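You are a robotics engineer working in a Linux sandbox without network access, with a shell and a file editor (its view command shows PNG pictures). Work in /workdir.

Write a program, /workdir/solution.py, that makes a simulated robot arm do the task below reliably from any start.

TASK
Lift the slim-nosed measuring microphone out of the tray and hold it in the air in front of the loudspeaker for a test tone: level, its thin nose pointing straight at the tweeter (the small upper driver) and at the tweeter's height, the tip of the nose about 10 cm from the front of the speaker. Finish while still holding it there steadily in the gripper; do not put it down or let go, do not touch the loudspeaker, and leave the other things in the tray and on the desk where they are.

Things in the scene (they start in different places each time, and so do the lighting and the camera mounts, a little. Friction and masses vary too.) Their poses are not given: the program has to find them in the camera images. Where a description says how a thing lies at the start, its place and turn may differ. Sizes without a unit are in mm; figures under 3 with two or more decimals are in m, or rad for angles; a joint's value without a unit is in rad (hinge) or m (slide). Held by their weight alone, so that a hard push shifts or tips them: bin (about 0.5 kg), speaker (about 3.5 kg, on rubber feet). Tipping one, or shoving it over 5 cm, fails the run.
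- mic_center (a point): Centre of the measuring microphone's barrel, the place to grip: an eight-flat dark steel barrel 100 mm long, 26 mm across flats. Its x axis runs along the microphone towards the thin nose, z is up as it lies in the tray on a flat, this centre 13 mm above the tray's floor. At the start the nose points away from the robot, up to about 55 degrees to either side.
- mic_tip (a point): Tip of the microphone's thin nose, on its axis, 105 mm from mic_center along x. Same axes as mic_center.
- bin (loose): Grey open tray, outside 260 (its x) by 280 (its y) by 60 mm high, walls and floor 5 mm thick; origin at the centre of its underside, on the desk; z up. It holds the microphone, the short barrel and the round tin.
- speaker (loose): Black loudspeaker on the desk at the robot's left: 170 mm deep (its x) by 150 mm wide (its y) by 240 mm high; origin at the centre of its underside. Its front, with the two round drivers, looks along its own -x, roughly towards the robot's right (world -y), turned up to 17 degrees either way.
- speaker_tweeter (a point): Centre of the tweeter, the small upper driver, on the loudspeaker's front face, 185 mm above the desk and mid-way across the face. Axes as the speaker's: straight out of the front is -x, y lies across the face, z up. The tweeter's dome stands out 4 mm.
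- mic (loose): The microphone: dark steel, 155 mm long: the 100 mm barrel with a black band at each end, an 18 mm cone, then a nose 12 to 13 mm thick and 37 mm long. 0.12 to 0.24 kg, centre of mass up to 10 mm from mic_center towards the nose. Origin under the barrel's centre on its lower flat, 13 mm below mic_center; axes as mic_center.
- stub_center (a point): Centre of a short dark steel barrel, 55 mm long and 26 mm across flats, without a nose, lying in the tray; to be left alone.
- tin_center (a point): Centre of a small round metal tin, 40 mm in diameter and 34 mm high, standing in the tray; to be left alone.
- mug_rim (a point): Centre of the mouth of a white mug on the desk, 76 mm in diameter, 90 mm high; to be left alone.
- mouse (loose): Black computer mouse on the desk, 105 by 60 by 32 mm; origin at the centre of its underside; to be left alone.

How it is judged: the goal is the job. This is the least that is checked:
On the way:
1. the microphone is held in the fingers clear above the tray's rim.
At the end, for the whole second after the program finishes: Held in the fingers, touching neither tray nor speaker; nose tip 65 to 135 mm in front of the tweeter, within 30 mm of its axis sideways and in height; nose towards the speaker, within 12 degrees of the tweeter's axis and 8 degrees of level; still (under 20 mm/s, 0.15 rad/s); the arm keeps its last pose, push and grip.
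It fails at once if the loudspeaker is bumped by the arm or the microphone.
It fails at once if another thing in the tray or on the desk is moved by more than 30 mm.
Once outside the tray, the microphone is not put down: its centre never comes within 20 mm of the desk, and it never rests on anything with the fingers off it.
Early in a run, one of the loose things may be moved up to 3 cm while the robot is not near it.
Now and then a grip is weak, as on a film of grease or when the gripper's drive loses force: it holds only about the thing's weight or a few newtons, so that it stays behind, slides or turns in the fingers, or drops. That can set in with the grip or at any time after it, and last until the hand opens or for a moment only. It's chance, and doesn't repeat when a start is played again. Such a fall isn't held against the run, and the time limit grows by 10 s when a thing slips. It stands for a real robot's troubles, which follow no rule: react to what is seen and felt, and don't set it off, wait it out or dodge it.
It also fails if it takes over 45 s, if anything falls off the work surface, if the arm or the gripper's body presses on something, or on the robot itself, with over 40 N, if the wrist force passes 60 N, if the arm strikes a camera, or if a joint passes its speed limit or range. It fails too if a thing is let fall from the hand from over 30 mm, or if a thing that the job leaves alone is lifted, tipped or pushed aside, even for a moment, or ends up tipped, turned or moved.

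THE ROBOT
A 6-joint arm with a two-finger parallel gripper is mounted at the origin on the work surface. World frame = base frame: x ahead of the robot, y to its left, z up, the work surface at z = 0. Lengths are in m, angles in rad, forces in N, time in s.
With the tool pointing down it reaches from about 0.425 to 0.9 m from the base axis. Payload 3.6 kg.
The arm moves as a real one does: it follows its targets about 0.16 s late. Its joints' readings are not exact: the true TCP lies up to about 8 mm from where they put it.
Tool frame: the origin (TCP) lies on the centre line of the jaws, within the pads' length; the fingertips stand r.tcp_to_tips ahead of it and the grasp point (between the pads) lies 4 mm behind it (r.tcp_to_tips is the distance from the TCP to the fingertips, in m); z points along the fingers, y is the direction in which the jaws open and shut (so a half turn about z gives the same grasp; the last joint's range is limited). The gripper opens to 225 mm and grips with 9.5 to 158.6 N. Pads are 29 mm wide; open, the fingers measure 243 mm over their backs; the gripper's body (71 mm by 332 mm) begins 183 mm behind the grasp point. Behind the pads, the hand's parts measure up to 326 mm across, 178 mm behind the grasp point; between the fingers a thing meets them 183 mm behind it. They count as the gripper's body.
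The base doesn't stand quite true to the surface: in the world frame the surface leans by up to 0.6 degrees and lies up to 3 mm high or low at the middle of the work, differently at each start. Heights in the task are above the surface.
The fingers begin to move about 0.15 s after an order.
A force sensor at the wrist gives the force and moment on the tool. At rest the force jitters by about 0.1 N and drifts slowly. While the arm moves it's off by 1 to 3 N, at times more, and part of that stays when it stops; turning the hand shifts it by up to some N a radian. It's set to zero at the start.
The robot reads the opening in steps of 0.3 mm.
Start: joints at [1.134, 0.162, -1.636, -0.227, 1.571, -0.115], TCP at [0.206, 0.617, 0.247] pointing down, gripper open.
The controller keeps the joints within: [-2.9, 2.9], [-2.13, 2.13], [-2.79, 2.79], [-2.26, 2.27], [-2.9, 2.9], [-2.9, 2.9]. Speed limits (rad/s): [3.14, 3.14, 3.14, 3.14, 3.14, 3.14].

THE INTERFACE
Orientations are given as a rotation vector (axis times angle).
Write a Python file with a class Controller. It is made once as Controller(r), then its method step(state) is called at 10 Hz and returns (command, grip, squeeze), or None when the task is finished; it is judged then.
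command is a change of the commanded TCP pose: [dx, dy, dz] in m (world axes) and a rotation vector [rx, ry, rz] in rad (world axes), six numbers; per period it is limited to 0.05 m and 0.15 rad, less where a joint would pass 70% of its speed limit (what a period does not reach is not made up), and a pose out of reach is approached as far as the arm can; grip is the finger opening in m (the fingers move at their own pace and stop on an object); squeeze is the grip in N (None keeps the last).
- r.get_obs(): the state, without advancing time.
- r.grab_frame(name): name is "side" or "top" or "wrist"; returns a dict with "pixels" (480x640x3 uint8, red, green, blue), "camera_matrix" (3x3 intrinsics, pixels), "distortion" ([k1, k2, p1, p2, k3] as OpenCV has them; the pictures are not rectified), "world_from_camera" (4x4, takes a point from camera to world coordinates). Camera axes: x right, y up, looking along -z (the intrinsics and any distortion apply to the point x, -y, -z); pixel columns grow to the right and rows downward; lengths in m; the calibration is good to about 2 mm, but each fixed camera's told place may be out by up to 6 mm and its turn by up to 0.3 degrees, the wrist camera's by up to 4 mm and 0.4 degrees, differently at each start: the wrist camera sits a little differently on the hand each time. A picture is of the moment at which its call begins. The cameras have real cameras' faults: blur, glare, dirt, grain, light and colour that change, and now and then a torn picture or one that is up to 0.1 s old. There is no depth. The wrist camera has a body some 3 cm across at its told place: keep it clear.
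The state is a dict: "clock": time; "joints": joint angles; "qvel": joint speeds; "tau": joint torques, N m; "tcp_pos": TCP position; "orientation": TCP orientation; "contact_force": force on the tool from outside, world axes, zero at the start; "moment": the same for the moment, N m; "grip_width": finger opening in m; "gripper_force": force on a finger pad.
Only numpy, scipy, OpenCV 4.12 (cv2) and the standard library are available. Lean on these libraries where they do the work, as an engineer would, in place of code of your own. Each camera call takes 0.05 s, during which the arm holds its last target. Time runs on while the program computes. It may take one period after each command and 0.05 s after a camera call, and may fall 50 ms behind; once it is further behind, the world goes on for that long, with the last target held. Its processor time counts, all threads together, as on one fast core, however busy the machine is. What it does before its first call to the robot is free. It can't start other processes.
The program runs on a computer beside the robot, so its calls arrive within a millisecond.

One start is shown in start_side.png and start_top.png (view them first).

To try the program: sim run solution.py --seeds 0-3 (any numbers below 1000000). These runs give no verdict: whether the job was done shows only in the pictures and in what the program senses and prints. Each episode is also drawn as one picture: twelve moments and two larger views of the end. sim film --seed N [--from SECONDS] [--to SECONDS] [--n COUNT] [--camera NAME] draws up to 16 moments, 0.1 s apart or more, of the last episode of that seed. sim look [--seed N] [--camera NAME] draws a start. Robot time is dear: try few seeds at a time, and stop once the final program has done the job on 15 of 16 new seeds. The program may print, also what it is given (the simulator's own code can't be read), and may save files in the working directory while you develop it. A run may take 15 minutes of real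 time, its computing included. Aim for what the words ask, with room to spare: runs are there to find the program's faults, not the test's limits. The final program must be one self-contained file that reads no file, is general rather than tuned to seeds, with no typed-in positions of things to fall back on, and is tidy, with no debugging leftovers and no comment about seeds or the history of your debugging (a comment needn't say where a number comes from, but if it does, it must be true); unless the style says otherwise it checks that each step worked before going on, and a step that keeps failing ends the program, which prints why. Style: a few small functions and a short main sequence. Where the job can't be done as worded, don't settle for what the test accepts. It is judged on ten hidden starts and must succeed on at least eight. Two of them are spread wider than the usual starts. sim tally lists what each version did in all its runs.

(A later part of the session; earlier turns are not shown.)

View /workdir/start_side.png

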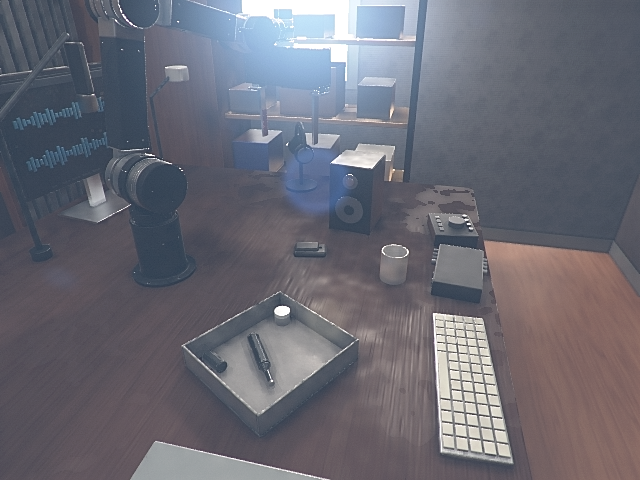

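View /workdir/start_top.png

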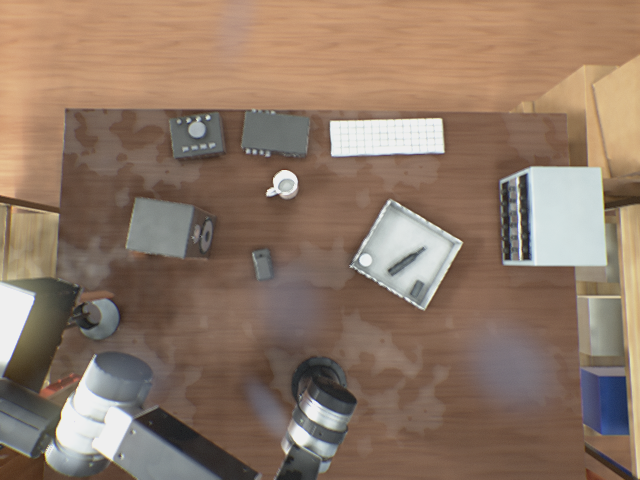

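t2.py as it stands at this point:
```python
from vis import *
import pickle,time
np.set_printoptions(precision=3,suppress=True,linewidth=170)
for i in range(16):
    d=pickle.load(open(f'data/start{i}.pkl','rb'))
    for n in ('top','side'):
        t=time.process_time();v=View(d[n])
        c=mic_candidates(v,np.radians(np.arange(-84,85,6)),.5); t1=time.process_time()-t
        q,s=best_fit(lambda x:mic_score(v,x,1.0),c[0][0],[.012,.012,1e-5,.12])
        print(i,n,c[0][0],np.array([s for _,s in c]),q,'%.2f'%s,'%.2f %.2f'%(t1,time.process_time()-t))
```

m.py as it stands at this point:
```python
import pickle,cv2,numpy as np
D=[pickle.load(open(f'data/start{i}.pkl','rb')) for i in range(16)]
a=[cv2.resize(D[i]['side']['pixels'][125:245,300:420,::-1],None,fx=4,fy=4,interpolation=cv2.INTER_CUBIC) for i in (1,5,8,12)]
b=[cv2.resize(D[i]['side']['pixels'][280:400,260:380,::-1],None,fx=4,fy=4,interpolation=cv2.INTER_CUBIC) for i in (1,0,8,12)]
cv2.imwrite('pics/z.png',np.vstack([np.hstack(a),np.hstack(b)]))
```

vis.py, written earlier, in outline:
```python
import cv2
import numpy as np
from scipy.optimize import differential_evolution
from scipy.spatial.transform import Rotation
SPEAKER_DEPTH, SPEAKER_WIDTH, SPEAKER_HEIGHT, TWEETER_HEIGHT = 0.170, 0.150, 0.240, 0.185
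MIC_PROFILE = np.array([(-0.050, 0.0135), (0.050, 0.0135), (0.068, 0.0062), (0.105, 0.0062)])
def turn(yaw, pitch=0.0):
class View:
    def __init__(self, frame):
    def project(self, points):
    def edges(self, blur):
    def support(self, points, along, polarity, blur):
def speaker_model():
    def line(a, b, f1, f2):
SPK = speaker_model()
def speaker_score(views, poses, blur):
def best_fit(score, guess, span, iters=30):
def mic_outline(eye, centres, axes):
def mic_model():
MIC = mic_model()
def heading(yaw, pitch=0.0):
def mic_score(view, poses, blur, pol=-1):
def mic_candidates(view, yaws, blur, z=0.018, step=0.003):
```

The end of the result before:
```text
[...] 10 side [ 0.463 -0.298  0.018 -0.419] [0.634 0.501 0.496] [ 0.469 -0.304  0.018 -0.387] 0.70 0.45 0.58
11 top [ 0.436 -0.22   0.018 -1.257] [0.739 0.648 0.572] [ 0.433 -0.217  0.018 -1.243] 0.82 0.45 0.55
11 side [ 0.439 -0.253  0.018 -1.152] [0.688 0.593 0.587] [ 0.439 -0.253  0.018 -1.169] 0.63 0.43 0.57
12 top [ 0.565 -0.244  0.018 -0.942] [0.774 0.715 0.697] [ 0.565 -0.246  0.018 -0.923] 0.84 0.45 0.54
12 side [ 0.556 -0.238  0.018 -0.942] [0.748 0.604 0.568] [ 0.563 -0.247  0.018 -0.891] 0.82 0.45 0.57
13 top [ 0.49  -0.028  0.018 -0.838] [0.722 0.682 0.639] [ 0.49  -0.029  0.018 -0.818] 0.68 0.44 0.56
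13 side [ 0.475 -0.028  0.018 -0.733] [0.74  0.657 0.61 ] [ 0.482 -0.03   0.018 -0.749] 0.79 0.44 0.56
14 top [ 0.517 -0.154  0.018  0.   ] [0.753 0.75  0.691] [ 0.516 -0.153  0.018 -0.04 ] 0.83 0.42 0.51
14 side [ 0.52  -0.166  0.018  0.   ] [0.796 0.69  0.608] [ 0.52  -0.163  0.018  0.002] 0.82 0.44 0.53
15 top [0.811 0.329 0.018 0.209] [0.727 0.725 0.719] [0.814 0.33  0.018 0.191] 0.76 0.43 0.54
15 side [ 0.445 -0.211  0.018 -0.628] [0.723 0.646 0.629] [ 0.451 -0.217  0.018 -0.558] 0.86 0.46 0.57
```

```bash
cd /workdir; cat >> vis.py <<'E'

def mic_candidates(view, yaws, z=0.018, step=0.003):
    x, y = np.meshgrid(np.arange(0.2, 0.95, step), np.arange(-0.65, 0.45, step), indexing="ij")
    u, v = view.project(np.dstack([x, y, np.full_like(x, z)]))
    plan = cv2.remap(cv2.GaussianBlur(view.image.mean(2),(0,0),.8), u, v, cv2.INTER_LINEAR, borderMode=cv2.BORDER_REPLICATE)
    a, b = np.mgrid[-40:41, -40:41] * step
    maps=[]
    for yaw in yaws:
        along, across = a*np.cos(yaw)+b*np.sin(yaw), np.abs(b*np.cos(yaw)-a*np.sin(yaw))
        out = np.maximum(across - np.interp(along, *MIC_PROFILE.T), np.maximum(-0.05-along, along-0.098))
        mask = (out < 0.014).astype(np.float32); n=mask.sum()
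        t = np.clip(out/0.004,-1,1); t=(t-(t*mask).sum()/n)*mask; t=(t/np.linalg.norm(t)/np.sqrt(n)).astype(np.float32)
        mean=cv2.filter2D(plan,-1,mask/n); var=cv2.filter2D(plan*plan,-1,mask/n)-mean**2
        maps.append(cv2.filter2D(plan,-1,t)/np.sqrt(var+0.1))
    maps=np.array(maps); best=maps.max(0); out=[]
    for _ in range(3):
        i,j=np.unravel_index(best.argmax(),best.shape)
        out.append((np.array([x[i,j],y[i,j],z,yaws[maps[:,i,j].argmax()]]),best[i,j]))
        best[np.hypot(x-x[i,j],y-y[i,j])<0.06]=-1
    return out
E
sed -i 's/,6)),.5)/,8)))/' t2.py; python3 t2.py
```

```text
0 top [ 0.461 -0.164  0.018  0.209] [0.75  0.662 0.658] [ 0.457 -0.16   0.018  0.141] 0.77 0.77 0.85
0 side [ 0.458 -0.167  0.018  0.209] [0.869 0.651 0.65 ] [ 0.456 -0.166  0.018  0.227] 0.78 0.73 0.83
1 top [ 0.506 -0.209  0.018 -0.209] [0.745 0.64  0.638] [ 0.507 -0.207  0.018 -0.289] 0.72 0.71 0.79
1 side [ 0.455  0.133  0.018 -0.07 ] [0.748 0.746 0.661] [ 0.453  0.144  0.018 -0.054] 0.57 0.73 0.83
2 top [ 0.563 -0.167  0.018 -0.209] [0.839 0.737 0.697] [ 0.561 -0.163  0.018 -0.241] 0.68 0.76 0.86
2 side [ 0.56  -0.17   0.018 -0.209] [0.813 0.706 0.654] [ 0.564 -0.171  0.018 -0.162] 0.76 0.77 0.88
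3 top [ 0.509 -0.152  0.018 -0.349] [0.872 0.715 0.697] [ 0.507 -0.147  0.018 -0.418] 0.88 0.76 0.83
3 side [ 0.512 -0.158  0.018 -0.349] [0.863 0.702 0.639] [ 0.513 -0.157  0.018 -0.378] 0.76 0.70 0.80
4 top [ 0.572 -0.218  0.018 -0.908] [0.901 0.703 0.688] [ 0.572 -0.216  0.018 -0.936] 0.89 0.77 0.83
4 side [ 0.719 -0.287  0.018  1.466] [0.765 0.737 0.716] [ 0.72  -0.279  0.018  1.472] 0.61 0.79 0.89
5 top [ 0.485 -0.089  0.018 -0.349] [0.831 0.726 0.703] [ 0.483 -0.091  0.018 -0.331] 0.78 0.72 0.82
5 side [ 0.488 -0.089  0.018 -0.349] [0.761 0.749 0.744] [ 0.492 -0.08   0.018 -0.429] 0.86 0.79 0.89
6 top [ 0.527 -0.077  0.018 -0.209] [0.879 0.684 0.652] [ 0.522 -0.074  0.018 -0.239] 0.72 0.68 0.75
6 side [ 0.53  -0.074  0.018 -0.209] [0.788 0.626 0.612] [ 0.53  -0.07   0.018 -0.236] 0.75 0.75 0.81
7 top [ 0.446 -0.206  0.018  0.209] [0.788 0.684 0.67 ] [ 0.439 -0.206  0.018  0.223] 0.81 0.79 0.90
7 side [ 0.443 -0.209  0.018  0.349] [0.89  0.679 0.666] [ 0.443 -0.213  0.018  0.392] 0.79 0.81 0.88
8 top [ 0.419 -0.131  0.018 -0.209] [0.909 0.667 0.659] [ 0.416 -0.129  0.018 -0.25 ] 0.85 0.80 0.90
8 side [ 0.419 -0.143  0.018 -0.209] [0.869 0.716 0.617] [ 0.424 -0.142  0.018 -0.219] 0.79 0.78 0.88
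9 top [ 0.587 -0.128  0.018  0.628] [0.872 0.752 0.711] [ 0.586 -0.13   0.018  0.653] 0.66 0.80 0.92
9 side [0.947 0.442 0.018 1.466] [0.8   0.758 0.681] [0.945 0.454 0.018 1.586] 0.42 0.79 0.93
10 top [ 0.467 -0.302  0.018 -0.489] [0.848 0.771 0.742] [ 0.466 -0.303  0.018 -0.426] 0.87 0.80 0.90
10 side [ 0.476 -0.311  0.018 -0.349] [0.672 0.64  0.58 ] [ 0.469 -0.304  0.018 -0.388] 0.70 0.79 0.88
11 top [ 0.434 -0.227  0.018 -1.187] [0.804 0.61  0.594] [ 0.434 -0.217  0.018 -1.244] 0.82 0.79 0.88
11 side [ 0.845 -0.455  0.018  0.07 ] [0.74  0.714 0.694] [ 0.833 -0.446  0.018  0.008] 0.45 0.78 0.91
12 top [ 0.566 -0.254  0.018 -0.908] [0.823 0.732 0.729] [ 0.565 -0.246  0.018 -0.92 ] 0.84 0.78 0.87
12 side [ 0.554 -0.242  0.018 -0.908] [0.822 0.69  0.682] [ 0.563 -0.247  0.018 -0.89 ] 0.82 0.78 0.87
13 top [ 0.488 -0.032  0.018 -0.768] [0.792 0.703 0.681] [ 0.49  -0.029  0.018 -0.821] 0.68 0.78 0.87
13 side [ 0.476 -0.029  0.018 -0.768] [0.793 0.721 0.698] [ 0.482 -0.03   0.018 -0.744] 0.79 0.77 0.86
14 top [ 0.518 -0.155  0.018 -0.07 ] [0.816 0.747 0.735] [ 0.516 -0.154  0.018 -0.038] 0.83 0.79 0.88
14 side [ 0.521 -0.17   0.018  0.07 ] [0.761 0.752 0.721] [ 0.52  -0.163  0.018  0.004] 0.82 0.77 0.85
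15 top [ 0.443 -0.218  0.018 -0.489] [0.77  0.753 0.696] [ 0.446 -0.224  0.018 -0.467] 0.73 0.82 0.91
15 side [ 0.446 -0.218  0.018 -0.628] [0.798 0.691 0.674] [ 0.451 -0.217  0.018 -0.561] 0.86 0.81 0.91
```

```bash
cd /workdir; (cat vis.py; cat <<'E'

import pickle, os
def down(yaw, pitch=0.0):
    return turn(yaw, pitch) * Rotation.from_rotvec([np.pi, 0, 0])
class Controller:
    def __init__(s, r):
        s.r = r; s.grip = 0.056; s.sq = 40; s.g = s.main(); s.log=[]; s.tr=[]
    def step(s, st):
        s.st = st; s.tr.append(st)
        c = next(s.g, None)
        if c is None:
            f='/workdir/data/t%s.pkl'%os.urandom(4).hex()
            pickle.dump((s.log,s.tr),open(f,'wb')); print('FILE',f); return None
        return c, s.grip, s.sq
    def look(s, n, tag):
        st=s.r.get_obs(); f=s.r.grab_frame(n); s.log.append((tag,n,st,f)); return View(f)
    def move(s, p, R, v=0.35):
        p0, R0 = s.st['tcp_pos'], Rotation.from_rotvec(s.st['orientation'])
        w=(R*R0.inv()).as_rotvec()
        pol=lambda p: np.array([np.hypot(p[0],p[1]),np.arctan2(p[1],p[0]),p[2]])
        n=int(max(4,15.7*np.linalg.norm(p-p0)/v, 15.7*np.linalg.norm(w)/1.2))
        k=(1-np.cos(np.linspace(0,np.pi,n+1)))/2
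        a=pol(p0)+k[:,None]*(pol(p)-pol(p0)); path=np.c_[a[:,0]*np.cos(a[:,1]),a[:,0]*np.sin(a[:,1]),a[:,2]]
        for d,dk in zip(np.diff(path,axis=0),np.diff(k)): yield np.r_[d,w*dk]
        for i in range(5): yield np.zeros(6)
        print('move %.1f'%s.st['clock'],(s.st['tcp_pos']-p).round(4),np.abs(s.st['qvel']).max().round(3),s.st['contact_force'].round(1))
    def main(s):
        V=[s.look('side','start'),s.look('top','start')]
        g=np.stack(np.meshgrid(np.arange(.3,.85,.012),np.arange(.12,.65,.018),[0.],np.radians([76,90,104])),-1).reshape(-1,4)
        p=g[speaker_score(V,g,2.0).argmax()]
        spk,sc=best_fit(lambda x:speaker_score(V,x,1.2),p,[.025,.035,.012,.3])
        m=mic_candidates(V[1],np.radians(np.arange(-84,85,8)))[0][0]
        yield np.zeros(6)
        yield from s.move(s.st['tcp_pos']+[0,0,.08],Rotation.from_rotvec(s.st['orientation']))
        yield from s.move(np.r_[m[:2],.32],down(m[3]),.45)
        for z in (.15,.08):
            yield from s.move(np.r_[m[:2],z],down(m[3]))
            v=s.look('wrist','above')
            m,sc=best_fit(lambda x:mic_score(v,x,2.5),np.r_[m[:2],.018,m[3]],[.025,.025,1e-5,.2])
            m,sc=best_fit(lambda x:mic_score(v,x,1.2),m,[.005,.005,1e-5,.04]);print(m,sc)
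        g=m[:2]+.005*heading(m[3])[:2]
        yield from s.move(np.r_[g,.032],down(m[3]))
        s.look('wrist','low')
        f0=s.st['contact_force'][2]
        for i in range(30):
            yield np.r_[0,0,-.0015,0,0,0]
            print(s.st['tcp_pos'][2].round(4),(s.st['contact_force'][2]-f0).round(1),end=' | ')
            if s.st['contact_force'][2]-f0>4: break
        z=s.st['tcp_pos'][2]
        for i in range(6):
            yield np.r_[0,0,.005*(i==0),0,0,0]
            print(s.st['tcp_pos'][2].round(4),(s.st['contact_force'][2]-f0).round(1),end=' / ')
        s.grip=0
        for i in range(10):
            yield np.zeros(6)
            print(round(s.st['grip_width'],4),round(s.st['gripper_force'],1),end=' ; ')
        s.look('wrist','grip')
        yield from s.move(np.r_[g,.185],down(m[3]))
        for n in ('wrist','side','top'): s.look(n,'lift')
        h=heading(spk[3])
        yield from s.move(np.r_[(spk[:3]-.26*h)[:2],.185],down(spk[3]),.3)
        for n in ('wrist','side','top'): s.look(n,'stand')
        yield from s.move(np.r_[(spk[:3]-.2*h)[:2],.3],down(spk[3]),.3)
        yield from s.move(np.r_[(spk[:3]-.16*h)[:2],.3],down(spk[3]),.3)
        for n in ('wrist','side','top'): s.look(n,'high')
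        yield from s.move(np.r_[(spk[:3]-.2*h)[:2],z+.172],down(spk[3]),.3)
        for n in ('wrist','side','top'): s.look(n,'end')
E
) > p1.py
cat > run.sh <<'E'
sim run $1 --seeds $2 > log; awk '/^seed/{s=$2+0} /FILE/{system("mv "$2" data/run"s".pkl")}' log; cat log
E
sh run.sh p1.py 0-2
```

```text
seed 0: ran (19.18 s, 0.18 s of it while the program computed)
  peaks (forces smoothed over 0.04 s; joint_speed as a share of its limit): {'wrist_N': 20.98, 'joint_speed': 0.46}
  printed:
    move 1.3 [ 0.      0.0001 -0.0005] 0.006 [-0.2  0.1  0.4]
    move 4.6 [-0.0024  0.0061  0.0011] 0.002 [ 0.8 -0.4  0.1]
    move 5.8 [-0.0001  0.0003  0.0006] 0.01 [ 0.7 -0.6  0.3]
    [ 0.45360797 -0.15670425  0.01800372  0.15876482] 0.7233034088758046
    move 6.7 [ 0.0002 -0.0004 -0.0004] 0.009 [ 0.8 -0.5  0.4]
    [ 0.45366461 -0.15759521  0.01800922  0.15639345] 0.6806350547884559
    move 7.7 [ 0.0003  0.0008 -0.0001] 0.002 [ 0.7 -0.6  0.3]
    0.0318 0.4 | 0.0308 0.1 | 0.0294 -0.1 | 0.0279 -0.2 | 0.0264 0.2 | 0.0249 0.1 | 0.0234 0.1 | 0.0219 -0.1 | 0.0204 -0.4 | 0.0189 0.1 | 0.0174 -0.2 | 0.0159 -0.1 | 0.0144 0.3 | 0.0129 14.6 | 0.013 16.9 / 0.013 5.2 / 0.013 7.2 / 0.0129 7.1 / 0.013 7.4 / 0.0129 7.4 / 0.0561 3.8 ; 0.0532 8.0 ; 0.0415 6.0 ; 0.028 4.5 ; 0.0257 43.4 ; 0.0257 43.4 ; 0.0257 43.4 ; 0.0257 43.4 ; 0.0257 43.4 ; 0.0257 43.4 ; move 12.0 [0.0006 0.0001 0.0016] 0.01 [ 0.9 -0.5 -1.6]
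    move 14.3 [ 0.0003 -0.0011  0.0014] 0.002 [-0.2  0.2 -1.7]
    move 15.6 [ 0.0002  0.0008 -0.0004] 0.006 [-0.2 -0.  -1.9]
    move 16.5 [-0.0008 -0.0008 -0.    ] 0.002 [-0.2 -0.1 -1.7]
    move 17.7 [0.0014 0.0003 0.0014] 0.008 [-0.4  0.3 -2. ]
    FILE /workdir/data/td0b6e2f6.pkl
seed 1: ran (20.04 s, 0.24 s of it while the program computed)
  peaks (forces smoothed over 0.04 s; joint_speed as a share of its limit): {'wrist_N': 29.08, 'joint_speed': 0.4}
  printed:
    move 1.3 [ 0.      0.0001 -0.0007] 0.008 [-0.1  0.2  0.6]
    move 4.8 [-0.0024  0.006   0.0012] 0.002 [-0.7  0.1  0.2]
    move 6.0 [ 0.0003 -0.0003  0.001 ] 0.01 [-0.7  0.   0.3]
    [ 0.49783794 -0.21995914  0.01800535 -0.14907116] 0.5878145362025705
    move 7.0 [-0.0001  0.0001 -0.0007] 0.003 [-0.7  0.3  0.2]
    [ 0.50351021 -0.21715742  0.01801183 -0.19551717] 0.5676472413449966
    move 7.9 [-0.0002 -0.0004 -0.0001] 0.007 [-0.6  0.1  0.4]
    0.0317 0.4 | 0.0308 -0.0 | 0.0293 0.1 | 0.0278 -0.0 | 0.0263 -0.3 | 0.0248 -0.2 | 0.0233 -0.3 | 0.0218 -0.2 | 0.0203 -0.1 | 0.0188 -0.3 | 0.0173 -0.3 | 0.0158 0.1 | 0.0143 -0.1 | 0.0128 -0.3 | 0.0113 -0.3 | 0.0107 22.6 | 0.0107 25.3 / 0.0107 21.8 / 0.0108 14.8 / 0.0108 15.2 / 0.0108 15.5 / 0.0107 15.4 / 0.0561 7.9 ; 0.0532 13.6 ; 0.0415 11.1 ; 0.0283 11.0 ; 0.0257 48.1 ; 0.0257 48.1 ; 0.0257 48.1 ; 0.0257 48.1 ; 0.0257 48.1 ; 0.0257 48.1 ; move 12.4 [-0.0021 -0.0008  0.0004] 0.012 [-0.6 -0.  -0.7]
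    move 15.2 [ 0.0003 -0.0014  0.0018] 0.004 [ 0.  -0.  -1.2]
    move 16.4 [-0.0008  0.0002 -0.0005] 0.011 [ 0.2  0.2 -1.2]
    move 17.3 [0.0005 0.0001 0.0004] 0.003 [ 0.   0.1 -1.4]
    move 18.6 [0.0009 0.0004 0.001 ] 0.01 [ 0.   0.3 -1.2]
    FILE /workdir/data/tf25d64c5.pkl
seed 2: ran (20.15 s, 0.25 s of it while the program computed)
  peaks (forces smoothed over 0.04 s; joint_speed as a share of its limit): {'wrist_N': 23.72, 'joint_speed': 0.38}
  printed:
    move 1.4 [ 0.      0.0001 -0.0005] 0.006 [-0.4  0.1  0.3]
    move 4.8 [0.0001 0.0003 0.001 ] 0.002 [-0.1 -0.   0.3]
    move 6.0 [ 0.0003 -0.0004  0.0011] 0.011 [-0.6 -0.   0.5]
    [ 0.55419264 -0.15959668  0.01800579 -0.2638915 ] 0.7703897197698725
    move 7.0 [-0.0002 -0.0005 -0.0008] 0.008 [-0.2 -0.   0.3]
    [ 0.55458718 -0.15975635  0.01800859 -0.26174758] 0.7562846901087925
    move 8.0 [ 0.0001  0.0006 -0.0001] 0.002 [-0.4 -0.1  0.4]
    0.0317 0.2 | 0.0308 0.3 | 0.0293 0.1 | 0.0278 -0.0 | 0.0263 -0.1 | 0.0248 -0.2 | 0.0233 -0.0 | 0.0218 0.0 | 0.0203 -0.1 | 0.0188 -0.0 | 0.0173 -0.0 | 0.0158 -0.3 | 0.0143 -0.2 | 0.0128 0.2 | 0.0113 -0.1 | 0.0098 -0.1 | 0.0094 20.1 | 0.0094 21.0 / 0.0094 21.8 / 0.0094 17.6 / 0.0094 17.9 / 0.0094 18.3 / 0.0094 18.2 / 0.0561 9.2 ; 0.0532 10.6 ; 0.0415 10.5 ; 0.028 9.7 ; 0.0257 48.2 ; 0.0257 48.3 ; 0.0257 48.3 ; 0.0257 48.3 ; 0.0257 48.3 ; 0.0257 48.3 ; move 12.6 [-0.002   0.0002  0.0003] 0.01 [-0.3 -0.5 -1.1]
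    move 15.3 [ 0.0002 -0.0019  0.0019] 0.004 [-0.   0.1 -1. ]
    move 16.6 [-0.0005  0.0005  0.0004] 0.013 [ 0.3 -0.1 -1.1]
    move 17.4 [ 0.0004 -0.0002 -0.0005] 0.001 [-0.  -0.  -1.1]
    move 18.7 [0.0003 0.0002 0.0007] 0.009 [-0.  -0.3 -0.9]
    FILE /workdir/data/t92749698.pkl
seed 0 drawn, picture: /workdir/pics/film_21_0.png
seed 1 drawn, picture: /workdir/pics/film_21_1.png
seed 2 drawn, picture: /workdir/pics/film_21_2.png
3 run
```

```bash
cd /workdir; cat > m.py <<'E'
import pickle,cv2,numpy as np
rows=[]
for i in range(3):
    log,tr=pickle.load(open(f'data/run{i}.pkl','rb'))
    w=[f['pixels'][:,80:560,::-1] for t,n,s,f in log if n=='wrist']
    w=[w[k] for k in (0,3,4,6,7)]
    rows.append(np.hstack([cv2.resize(x,(400,400),interpolation=cv2.INTER_AREA) for x in w]))
cv2.imwrite('pics/z.png',np.vstack(rows))
E
python3 m.py
```

View /workdir/pics/z.png

View /workdir/pics/film_21_1.png

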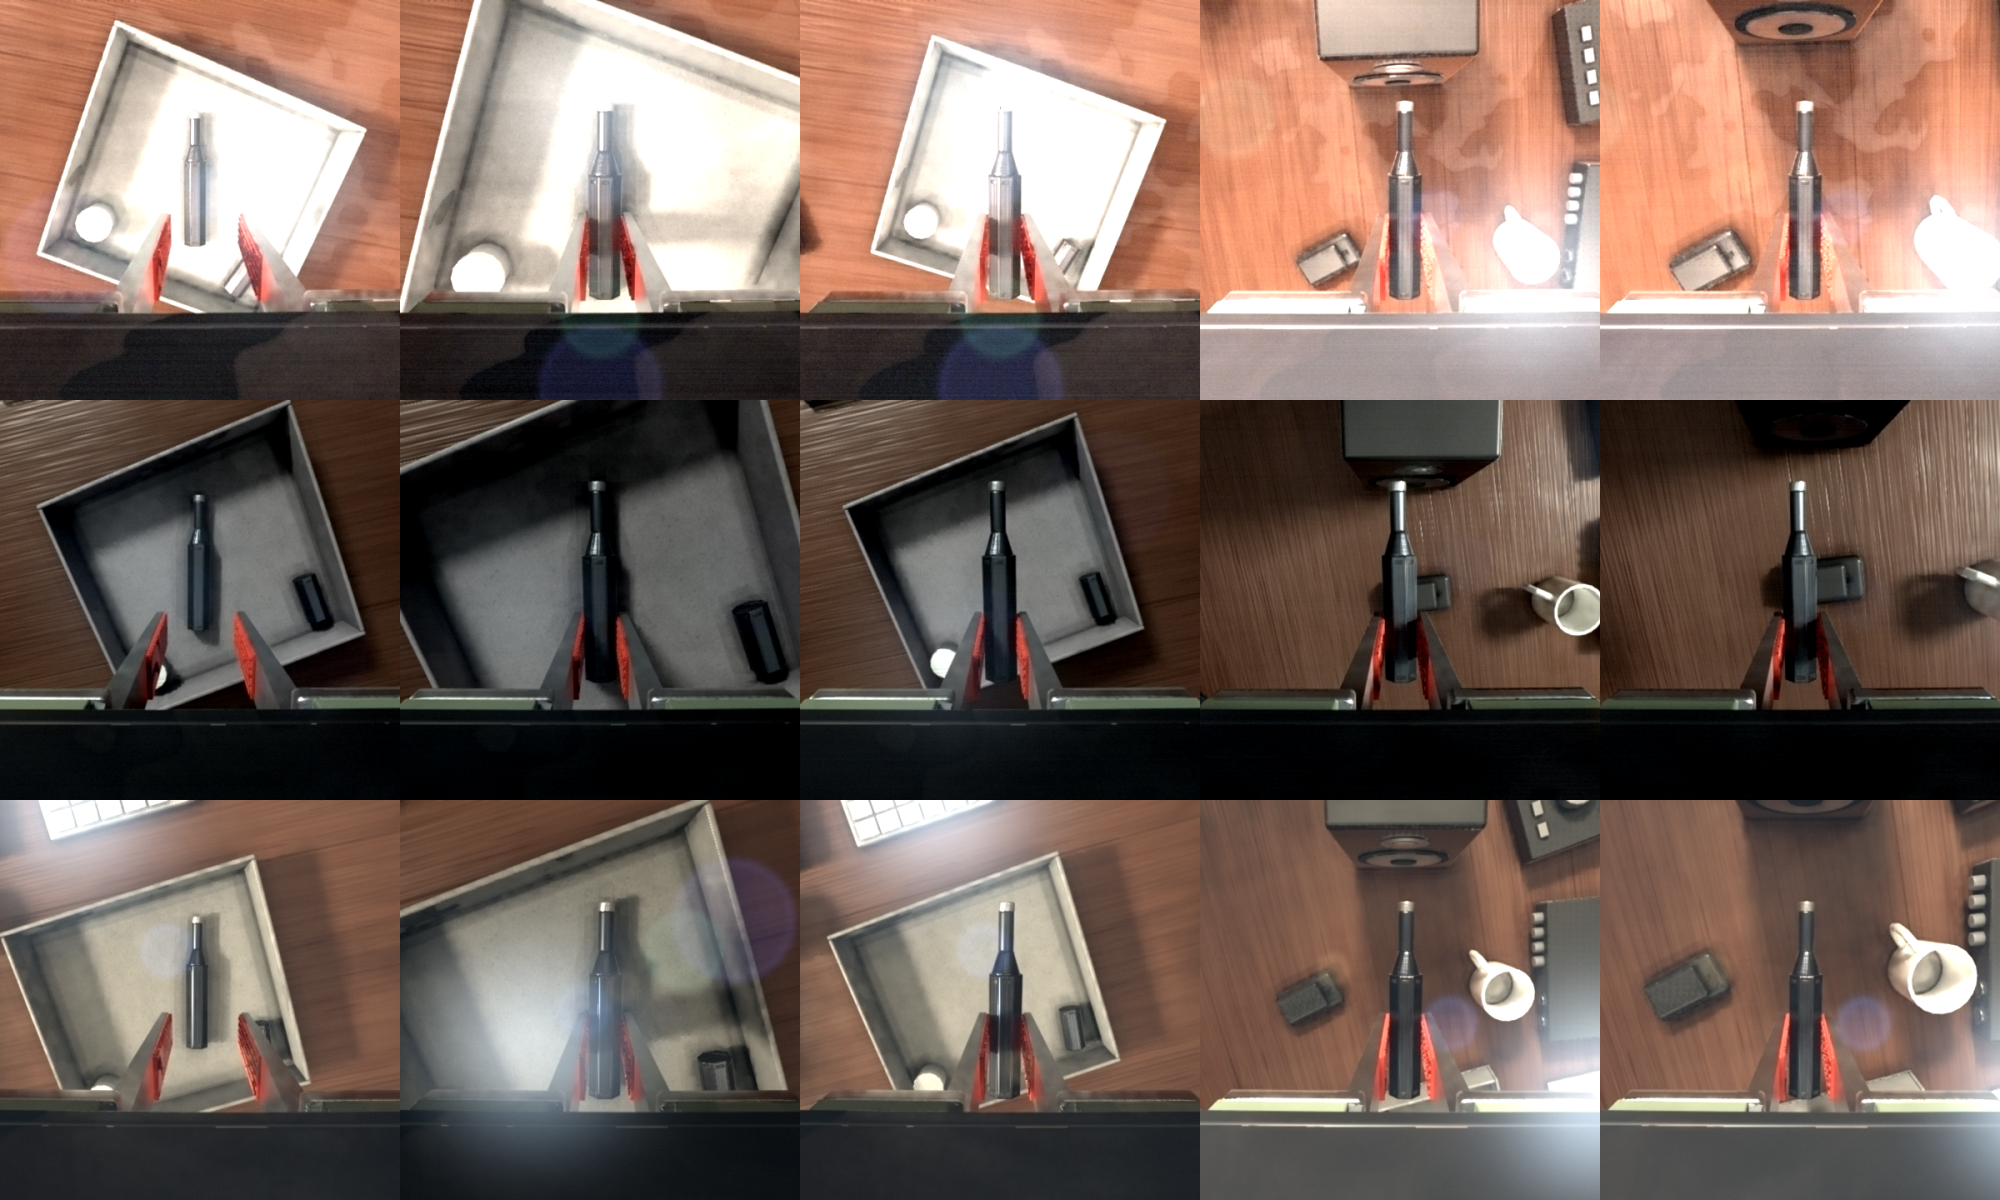

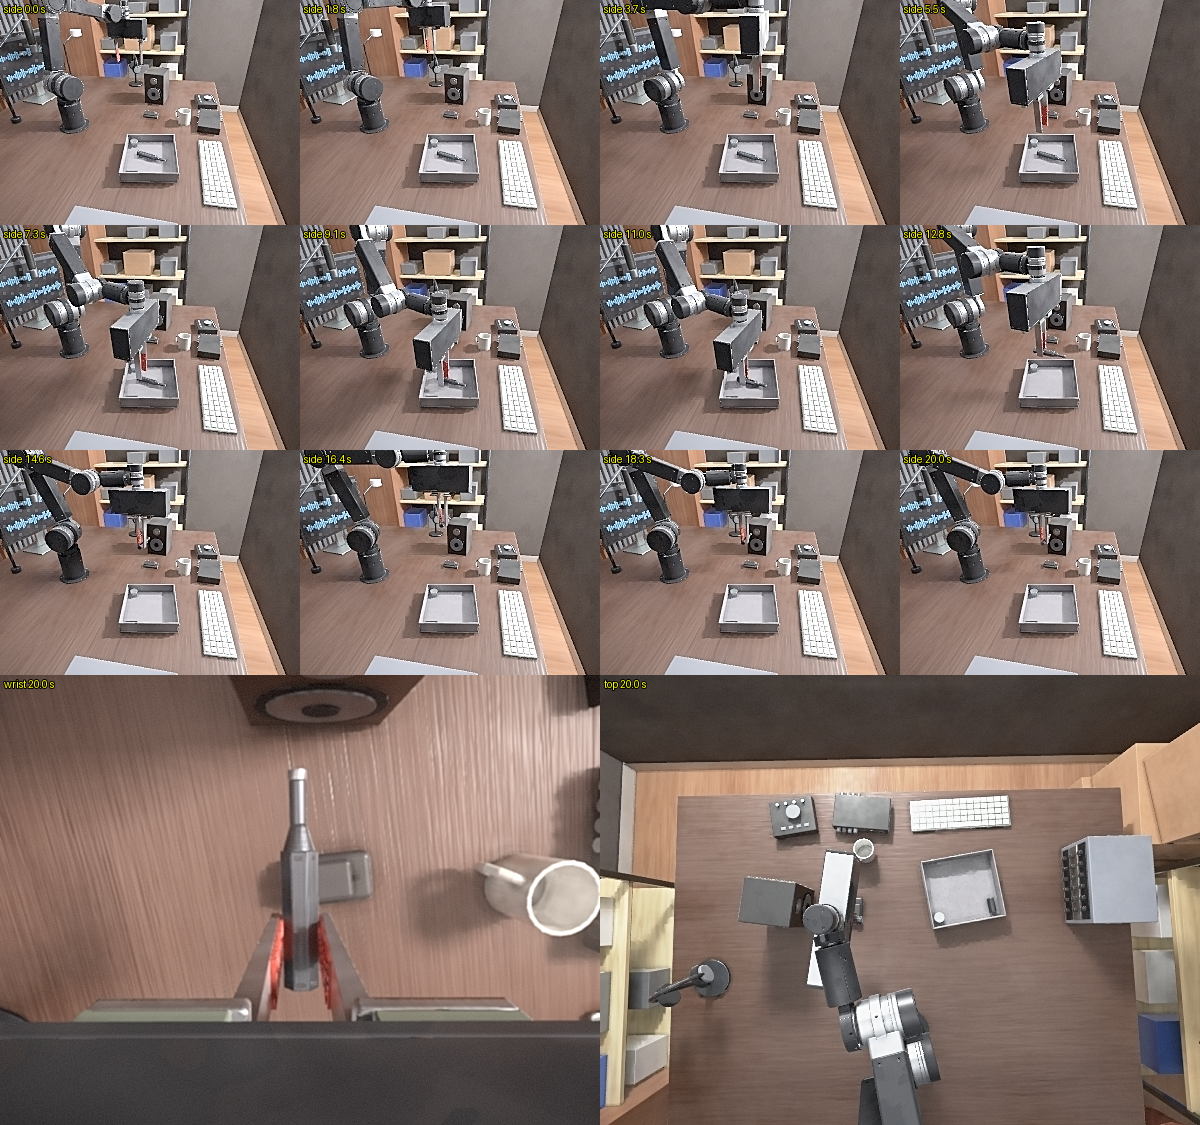

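```bash
cd /workdir; cat > k.py <<'E'
import pickle,numpy as np
np.set_printoptions(precision=4,suppress=True,linewidth=170)
T=sum([pickle.load(open(f'data/run{i}.pkl','rb'))[1] for i in range(3)],[])
q=np.array([s['joints'] for s in T]);p=np.array([s['tcp_pos'] for s in T])
print(q.min(0),q.max(0))
r=p[:,0]*np.cos(q[:,0])+p[:,1]*np.sin(q[:,0]);l=-p[:,0]*np.sin(q[:,0])+p[:,1]*np.cos(q[:,0]);print(l.mean(),l.std())
A=np.c_[np.ones(len(q)),np.sin(q[:,1]),np.cos(q[:,1]),np.sin(q[:,1]-q[:,2]),np.cos(q[:,1]-q[:,2])]
for y in (r,p[:,2]):
    c=np.linalg.lstsq(A,y,rcond=None)[0];print(c,(A@c-y).std())
for s in T[::12][:16]: print(s['joints'],s['tcp_pos'])
E
python3 k.py; cat > t3.py <<'E'
from vis import *
import pickle,time
np.set_printoptions(precision=4,suppress=True,linewidth=170)
for i in range(3):
    log,tr=pickle.load(open(f'data/run{i}.pkl','rb'))
    L={(t,n):(View(f),s) for t,n,s,f in log}
    s=L['end','wrist'][1]; R=Rotation.from_rotvec(s['orientation']); h=R.apply([1,0,0]); g=np.r_[(s['tcp_pos']+.2*h)[:2],0,np.arctan2(h[1],h[0])]
    for t in ('start','lift','stand','end'):
        V=[L[t,n][0] for n in ('side','top')]
        q,sc=best_fit(lambda x:speaker_score(V,x,1.5),g,[.04,.04,.012,.2]);print(i,t,q,round(sc,2))
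    for t in ('stand','high','end'):
        V=[L[t,'wrist'][0]]
        a,sc=best_fit(lambda x:speaker_score(V,x,2),q*[1,1,0,1],[.025,.025,1e-5,.06]);print(i,'wrist',t,a,round(sc,2))
    for t in ('grip','lift','stand','high','end'):
        v,s=L[t,'wrist'];R=Rotation.from_rotvec(s['orientation'])*Rotation.from_rotvec([np.pi,0,0])
        def sc(x):
            pts,al=mic_outline(v.eye,s['tcp_pos']+R.apply(x[:,:3]),R.apply(heading(x[:,3],x[:,4])))
            return v.support(pts,al,0*MIC[2],1.2).mean(1)
        t0=time.process_time()
        a,c=best_fit(sc,[-.005,0,.004,0,0],[.02,.006,.002,.025,.3],50);print('   hand',t,a*[1e3,1e3,1e3,57,57],round(c,2),time.process_time()-t0)
E
python3 t3.py
```

```text
[-0.5538 -0.3211 -2.4819 -1.1133  1.5643 -1.3459] [ 1.1337  0.3683 -1.4271  0.0125  1.5774 -0.1153]
0.07473167954586625 0.000801135907714758
[ 0.2516  0.4275 -0.0113  0.3453  0.0001] 0.0014009717391514466
[-0.0931 -0.0012  0.4222  0.0005  0.3446] 0.0008871501460614921
[ 1.1337  0.1618 -1.6363 -0.2264  1.5708 -0.1153] [0.2055 0.6164 0.246 ]
[ 1.1316  0.14   -1.4272  0.0033  1.5708 -0.1153] [0.2068 0.616  0.3266]
[ 0.459  -0.0173 -1.5982 -0.0088  1.5708 -0.3528] [0.4846 0.3229 0.3257]
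[-0.4217 -0.2354 -1.7911  0.0073  1.5708 -0.6702] [ 0.4761 -0.1316  0.3248]
[-0.491  -0.2234 -2.0392 -0.2479  1.5708 -0.7005] [ 0.4595 -0.1609  0.236 ]
[-0.4954 -0.0225 -2.3752 -0.7787  1.5716 -0.6626] [ 0.4531 -0.1595  0.0859]
[-0.4833  0.1348 -2.4562 -1.0201  1.5716 -0.6392] [ 0.4589 -0.156   0.032 ]
[-0.4832  0.1817 -2.4757 -1.0861  1.57   -0.639 ] [ 0.4585 -0.1565  0.0174]
[-0.483   0.1949 -2.4818 -1.1035  1.5702 -0.639 ] [ 0.4576 -0.1558  0.0128]
[-0.483  -0.0396 -2.342  -0.7234  1.57   -0.639 ] [ 0.4571 -0.1556  0.097 ]
[-0.4148 -0.1789 -2.1491 -0.4046  1.5699 -0.714 ] [ 0.4728 -0.1269  0.19  ]
[ 0.159  -0.0917 -2.0819 -0.4199  1.5712 -1.3051] [0.4981 0.1557 0.1875]
[ 0.2809 -0.0909 -1.762  -0.1065  1.5727 -1.2257] [0.5047 0.2242 0.2948]
[ 0.3532 -0.0449 -1.699  -0.0815  1.5692 -1.1434] [0.5038 0.2648 0.3   ]
[ 0.2874 -0.0203 -2.0223 -0.4346  1.5692 -1.2099] [0.503  0.226  0.1863]
[ 1.1337  0.1412 -1.4271  0.0032  1.5708 -0.1153] [0.2055 0.6165 0.3259]
0 start [0.5165 0.4252 0.0077 1.5001] 0.71
0 lift [0.519  0.4088 0.0066 1.502 ] 0.7
0 stand [0.5192 0.4097 0.005  1.5011] 0.58
0 end [0.5161 0.4104 0.0047 1.4922] 0.44
0 wrist stand [ 0.5142  0.3936 -0.      1.4992] 0.04
0 wrist high [ 0.5105  0.4086 -0.      1.5239] 0.43
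0 wrist end [0.5109 0.4113 0.     1.53  ] 0.3
   hand grip [ -4.989   -0.5465   2.2432  -0.4308 -14.5444] 0.55 0.14883270299999962
   hand lift [ -7.1952  -0.816    2.0756  -0.2284 -10.8784] 0.58 0.12319611099999994
   hand stand [-9.8059 -1.4933  2.0146  0.1939 -5.2702] 0.69 0.12940802500000004
   hand high [-4.5226 -1.3325  3.8866  0.1536 -9.5448] 0.62 0.10749093299999979
   hand end [-11.3094  -1.3644   2.5772   0.5876  12.3991] 0.61 0.14016604499999996
1 start [ 0.4564  0.3766 -0.0118  1.4189] 0.7
1 lift [ 0.4796  0.3662 -0.012   1.4461] 0.59
1 stand [ 0.4802  0.3658 -0.0115  1.4334] 0.71
1 end [ 0.4807  0.3666 -0.0118  1.428 ] 0.62
1 wrist stand [ 0.4563  0.3417 -0.      1.4062] 0.04
1 wrist high [0.473  0.3562 0.     1.4757] 0.31
1 wrist end [ 0.4705  0.3569 -0.      1.468 ] 0.21
   hand grip [ 4.7343 -5.223   2.5302  0.9949 16.2475] 0.57 0.07794899299999969
   hand lift [  9.9955   2.5732   2.0069   1.3904 -13.2268] 0.73 0.11541307099999987
   hand stand [ 10.7821   2.1994   5.9311   1.4228 -12.6521] 0.55 0.14382308700000035
   hand high [ 10.3007   2.0704   4.8538   1.4216 -11.7081] 0.66 0.12734653999999956
   hand end [ 10.8483   2.2127   5.9725   1.4236 -12.7409] 0.61 0.1325170560000002
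2 start [0.5899 0.3496 0.0025 1.3784] 0.64
2 lift [0.606  0.3602 0.0019 1.4058] 0.54
2 stand [0.605  0.3595 0.002  1.3583] 0.52
2 end [0.6053 0.3583 0.0029 1.3987] 0.54
2 wrist stand [ 0.6155  0.375  -0.      1.3535] 0.0
2 wrist high [ 0.5956  0.3606 -0.      1.3904] 0.43
2 wrist end [0.5996 0.3592 0.     1.4443] 0.14
   hand grip [ -5.0124  -1.8367   2.0572  -0.3664 -15.4803] 0.56 0.1321529270000008
   hand lift [ -4.598   -1.0232   2.0984  -0.9254 -15.502 ] 0.78 0.1300343530000001
   hand stand [-9.6451 -1.6831  2.9023 -0.3747 -6.1735] 0.74 0.11154749199999969
   hand high [-9.8179 -1.6963  2.6373 -0.3417 -5.9303] 0.77 0.10804946200000032
   hand end [-9.6816 -1.6567  3.0352 -0.3973 -6.3213] 0.7 0.12332527200000065
```

```bash
cd /workdir; cat > m.py <<'E'
from vis import *
import pickle
top=[];bot=[]
for i in range(3):
    log,tr=pickle.load(open(f'data/run{i}.pkl','rb'))
    L={(t,n):(View(f),s) for t,n,s,f in log}
    for t in ('grip','lift','end'):
        v,s=L[t,'wrist'];R=Rotation.from_rotvec(s['orientation'])*Rotation.from_rotvec([np.pi,0,0])
        X,Y=np.meshgrid(np.arange(.125,-.075,-.00025),np.arange(.025,-.025,-.00025),indexing='ij')
        P=(R.apply(np.c_[X.ravel(),Y.ravel(),0*X.ravel()+.005])+s['tcp_pos']).reshape(*X.shape,3)
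        im=cv2.remap(v.image,*v.project(P),cv2.INTER_CUBIC); top.append(cv2.normalize(im,None,0,255,cv2.NORM_MINMAX)[...,::-1])
    for t in ('lift','end'):
        v,s=L[t,'side'];u,w=v.project(s['tcp_pos'][None]);u,w=int(u[0]),int(w[0])
        bot.append(cv2.resize(v.frame['pixels'][w-45:w+30,u-25:u+50,::-1],None,fx=4,fy=4,interpolation=cv2.INTER_CUBIC))
cv2.imwrite('pics/z.png',np.vstack([np.hstack(top),np.hstack(bot)]).astype(np.uint8))
E
python3 m.py
```

View /workdir/pics/z.png

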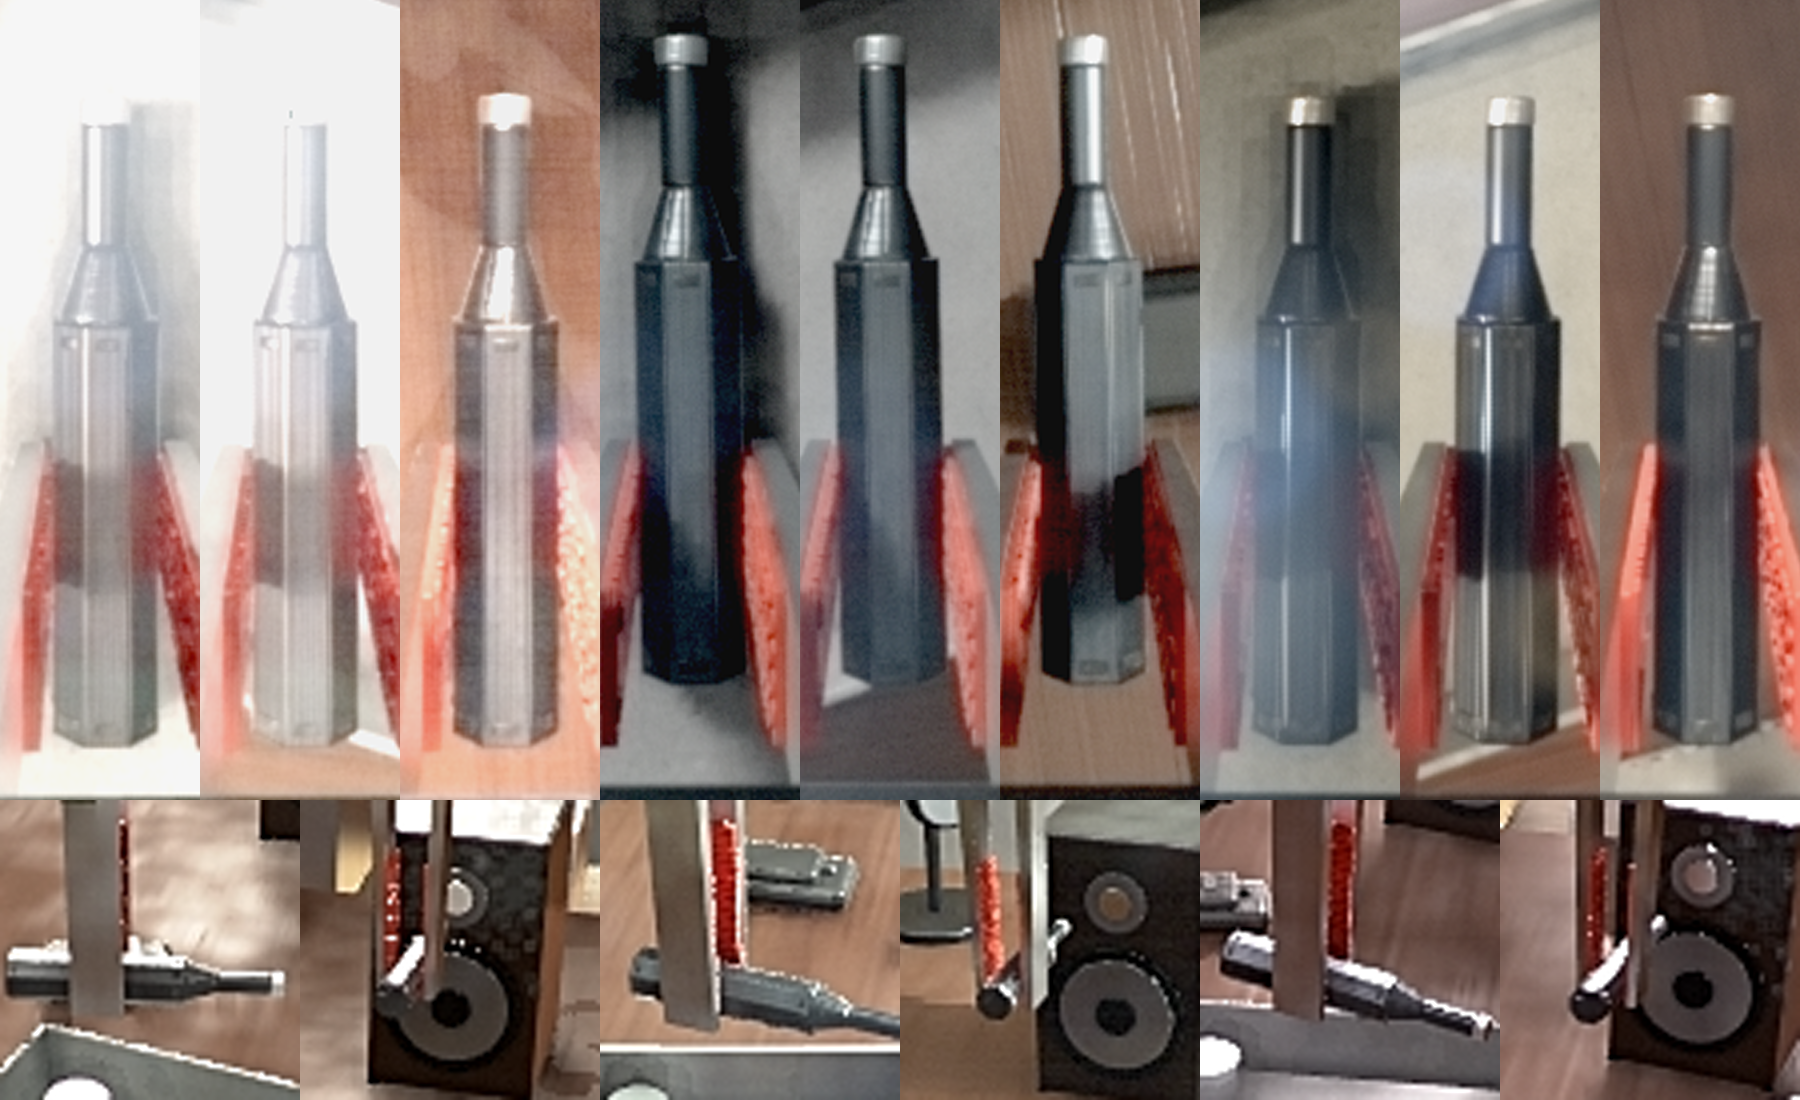

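```bash
cd /workdir; cat >> vis.py <<'E'

MIC_PROFILE = np.array([(-0.050, 0.0132), (0.050, 0.0132), (0.0501,0.012), (0.068, 0.006), (0.105, 0.006)])
def mic_model():
    rows = []
    for x0, r0, x1, r1, n in ((-.05,.0132,.05,.0132,10),(.05,.012,.068,.006,5),(.068,.006,.098,.006,6)):
        for s in (np.arange(n) + 0.5) / n:
            for side in (1, -1):
                t = np.array([side * (x1 - x0), r1 - r0, 0]); t/=np.linalg.norm(t)
                rows.append([x0 + s * (x1 - x0), side * (r0 + s * (r1 - r0)), 0, *t, 0])
    for x, r, n, pol in ((-.05,.0133,10,0),(.05,.0133,6,0),(.068,.006,3,0),(.098,.0065,6,1),(.105,.0065,5,0)):
        for a in np.linspace(-0.75, 0.75, n):
            rows.append([x, r * np.sin(a), r * np.cos(a), 0, np.cos(a), -np.sin(a), pol])
    rows = np.array(rows)
    return rows[:, :3], rows[:, 3:6], rows[:, 6]
MIC = mic_model()
def mic_sc(view, centres, axes, blur):
    side = np.cross(view.eye - centres, axes)
    side /= np.linalg.norm(side, axis=1, keepdims=True)
    basis = np.stack([axes, side, np.cross(axes, side)], 1)
    return view.support(centres[:, None] + MIC[0] @ basis, MIC[1] @ basis, MIC[2], blur)
E
cat > t4.py <<'E'
from vis import *
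import pickle,time
np.set_printoptions(precision=2,suppress=True,linewidth=170)
for i in range(3):
    log,tr=pickle.load(open(f'data/run{i}.pkl','rb'))
    for t,n,s,f in log:
        if n!='wrist':continue
        v=View(f);R=Rotation.from_rotvec(s['orientation'])*Rotation.from_rotvec([np.pi,0,0])
        if t in('above','low'):
            g=np.r_[s['tcp_pos'][:2],.018,R.as_euler('ZYX')[0]]
            sc=lambda b:lambda x:mic_sc(v,x[:,:3],heading(x[:,3]),b).mean(1)
            a,c=best_fit(sc(2),g,[.025,.015,.008,.15]);a,c2=best_fit(sc(1),a,[.004,.003,.006,.03]);print(i,t,a*[1e3,1e3,1e3,57],round(c,2),round(c2,2));continue
        F=lambda x,b:mic_sc(v,s['tcp_pos']+R.apply(x[:,:3]),R.apply(heading(x[:,3],x[:,4])),b)
        sc=lambda b:lambda x:F(x,b).mean(1)
        a,c=best_fit(sc(2),[-.005,0,.004,0,0],[.02,.006,.01,.025,.3],50)
        a,c=best_fit(sc(1),a,[.004,.002,.006,.015,.15],50)
        print('   hand',t,a*[1e3,1e3,1e3,57,57],round(c,2),F(a[None],1)[0,-11:-5].mean())
E
python3 t4.py
```

```text
0 above [ 452.95 -156.71   19.29   11.99] 0.54 0.6
0 above [ 453.52 -157.28   20.1    12.02] 0.58 0.64
0 low [ 453.33 -158.     19.72   11.92] 0.6 0.67
   hand grip [-4.25 -1.19  6.27  0.07 -2.18] 0.53 0.8405666351318359
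   hand lift [-4.9  -0.91  7.62 -0.11  0.59] 0.49 0.4996380237862468
   hand stand [-4.47 -1.36  6.87  0.05 -1.45] 0.65 0.7274849017461141
   hand high [-4.15 -1.28  8.77  0.14  2.17] 0.6 0.717490995923678
   hand end [-4.66 -1.5   7.82 -0.05  1.23] 0.6 0.7599433859189352
1 above [ 519.88 -207.54   16.63  -12.57] 0.42 0.49
1 above [ 518.7  -214.69   17.69  -10.41] 0.43 0.45
1 low [ 519.78 -208.94   17.98  -12.6 ] 0.53 0.59
   hand grip [10.61  2.23  7.3   1.27  1.07] 0.57 0.7328053812185923
   hand lift [10.62  2.35  7.06  1.36  1.38] 0.67 0.695855071147283
   hand stand [10.83  1.91  7.91  1.33 -2.58] 0.53 0.8262833853562673
   hand high [10.59  2.13  8.46  1.16  0.47] 0.64 0.8137723306814829
   hand end [10.54  2.26  8.39  0.99  0.21] 0.58 0.8310075104236603
2 above [ 553.71 -158.93   15.74  -13.02] 0.61 0.65
2 above [ 553.87 -159.08   14.82  -12.07] 0.61 0.67
2 low [ 553.99 -159.43   14.56  -12.16] 0.53 0.61
   hand grip [-4.27 -1.44  5.92 -0.41 -0.24] 0.58 0.9011196295420328
   hand lift [-4.26 -1.06  5.26 -0.82 -1.7 ] 0.68 0.8661301036675771
   hand stand [-4.16 -1.6   5.52 -0.44 -1.76] 0.7 0.7127474000056585
   hand high [-4.13 -1.76  5.51 -0.42 -1.64] 0.69 0.6555972049633662
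   hand end [-4.2  -1.63  5.62 -0.48 -1.89] 0.67 0.7217430025339127
```

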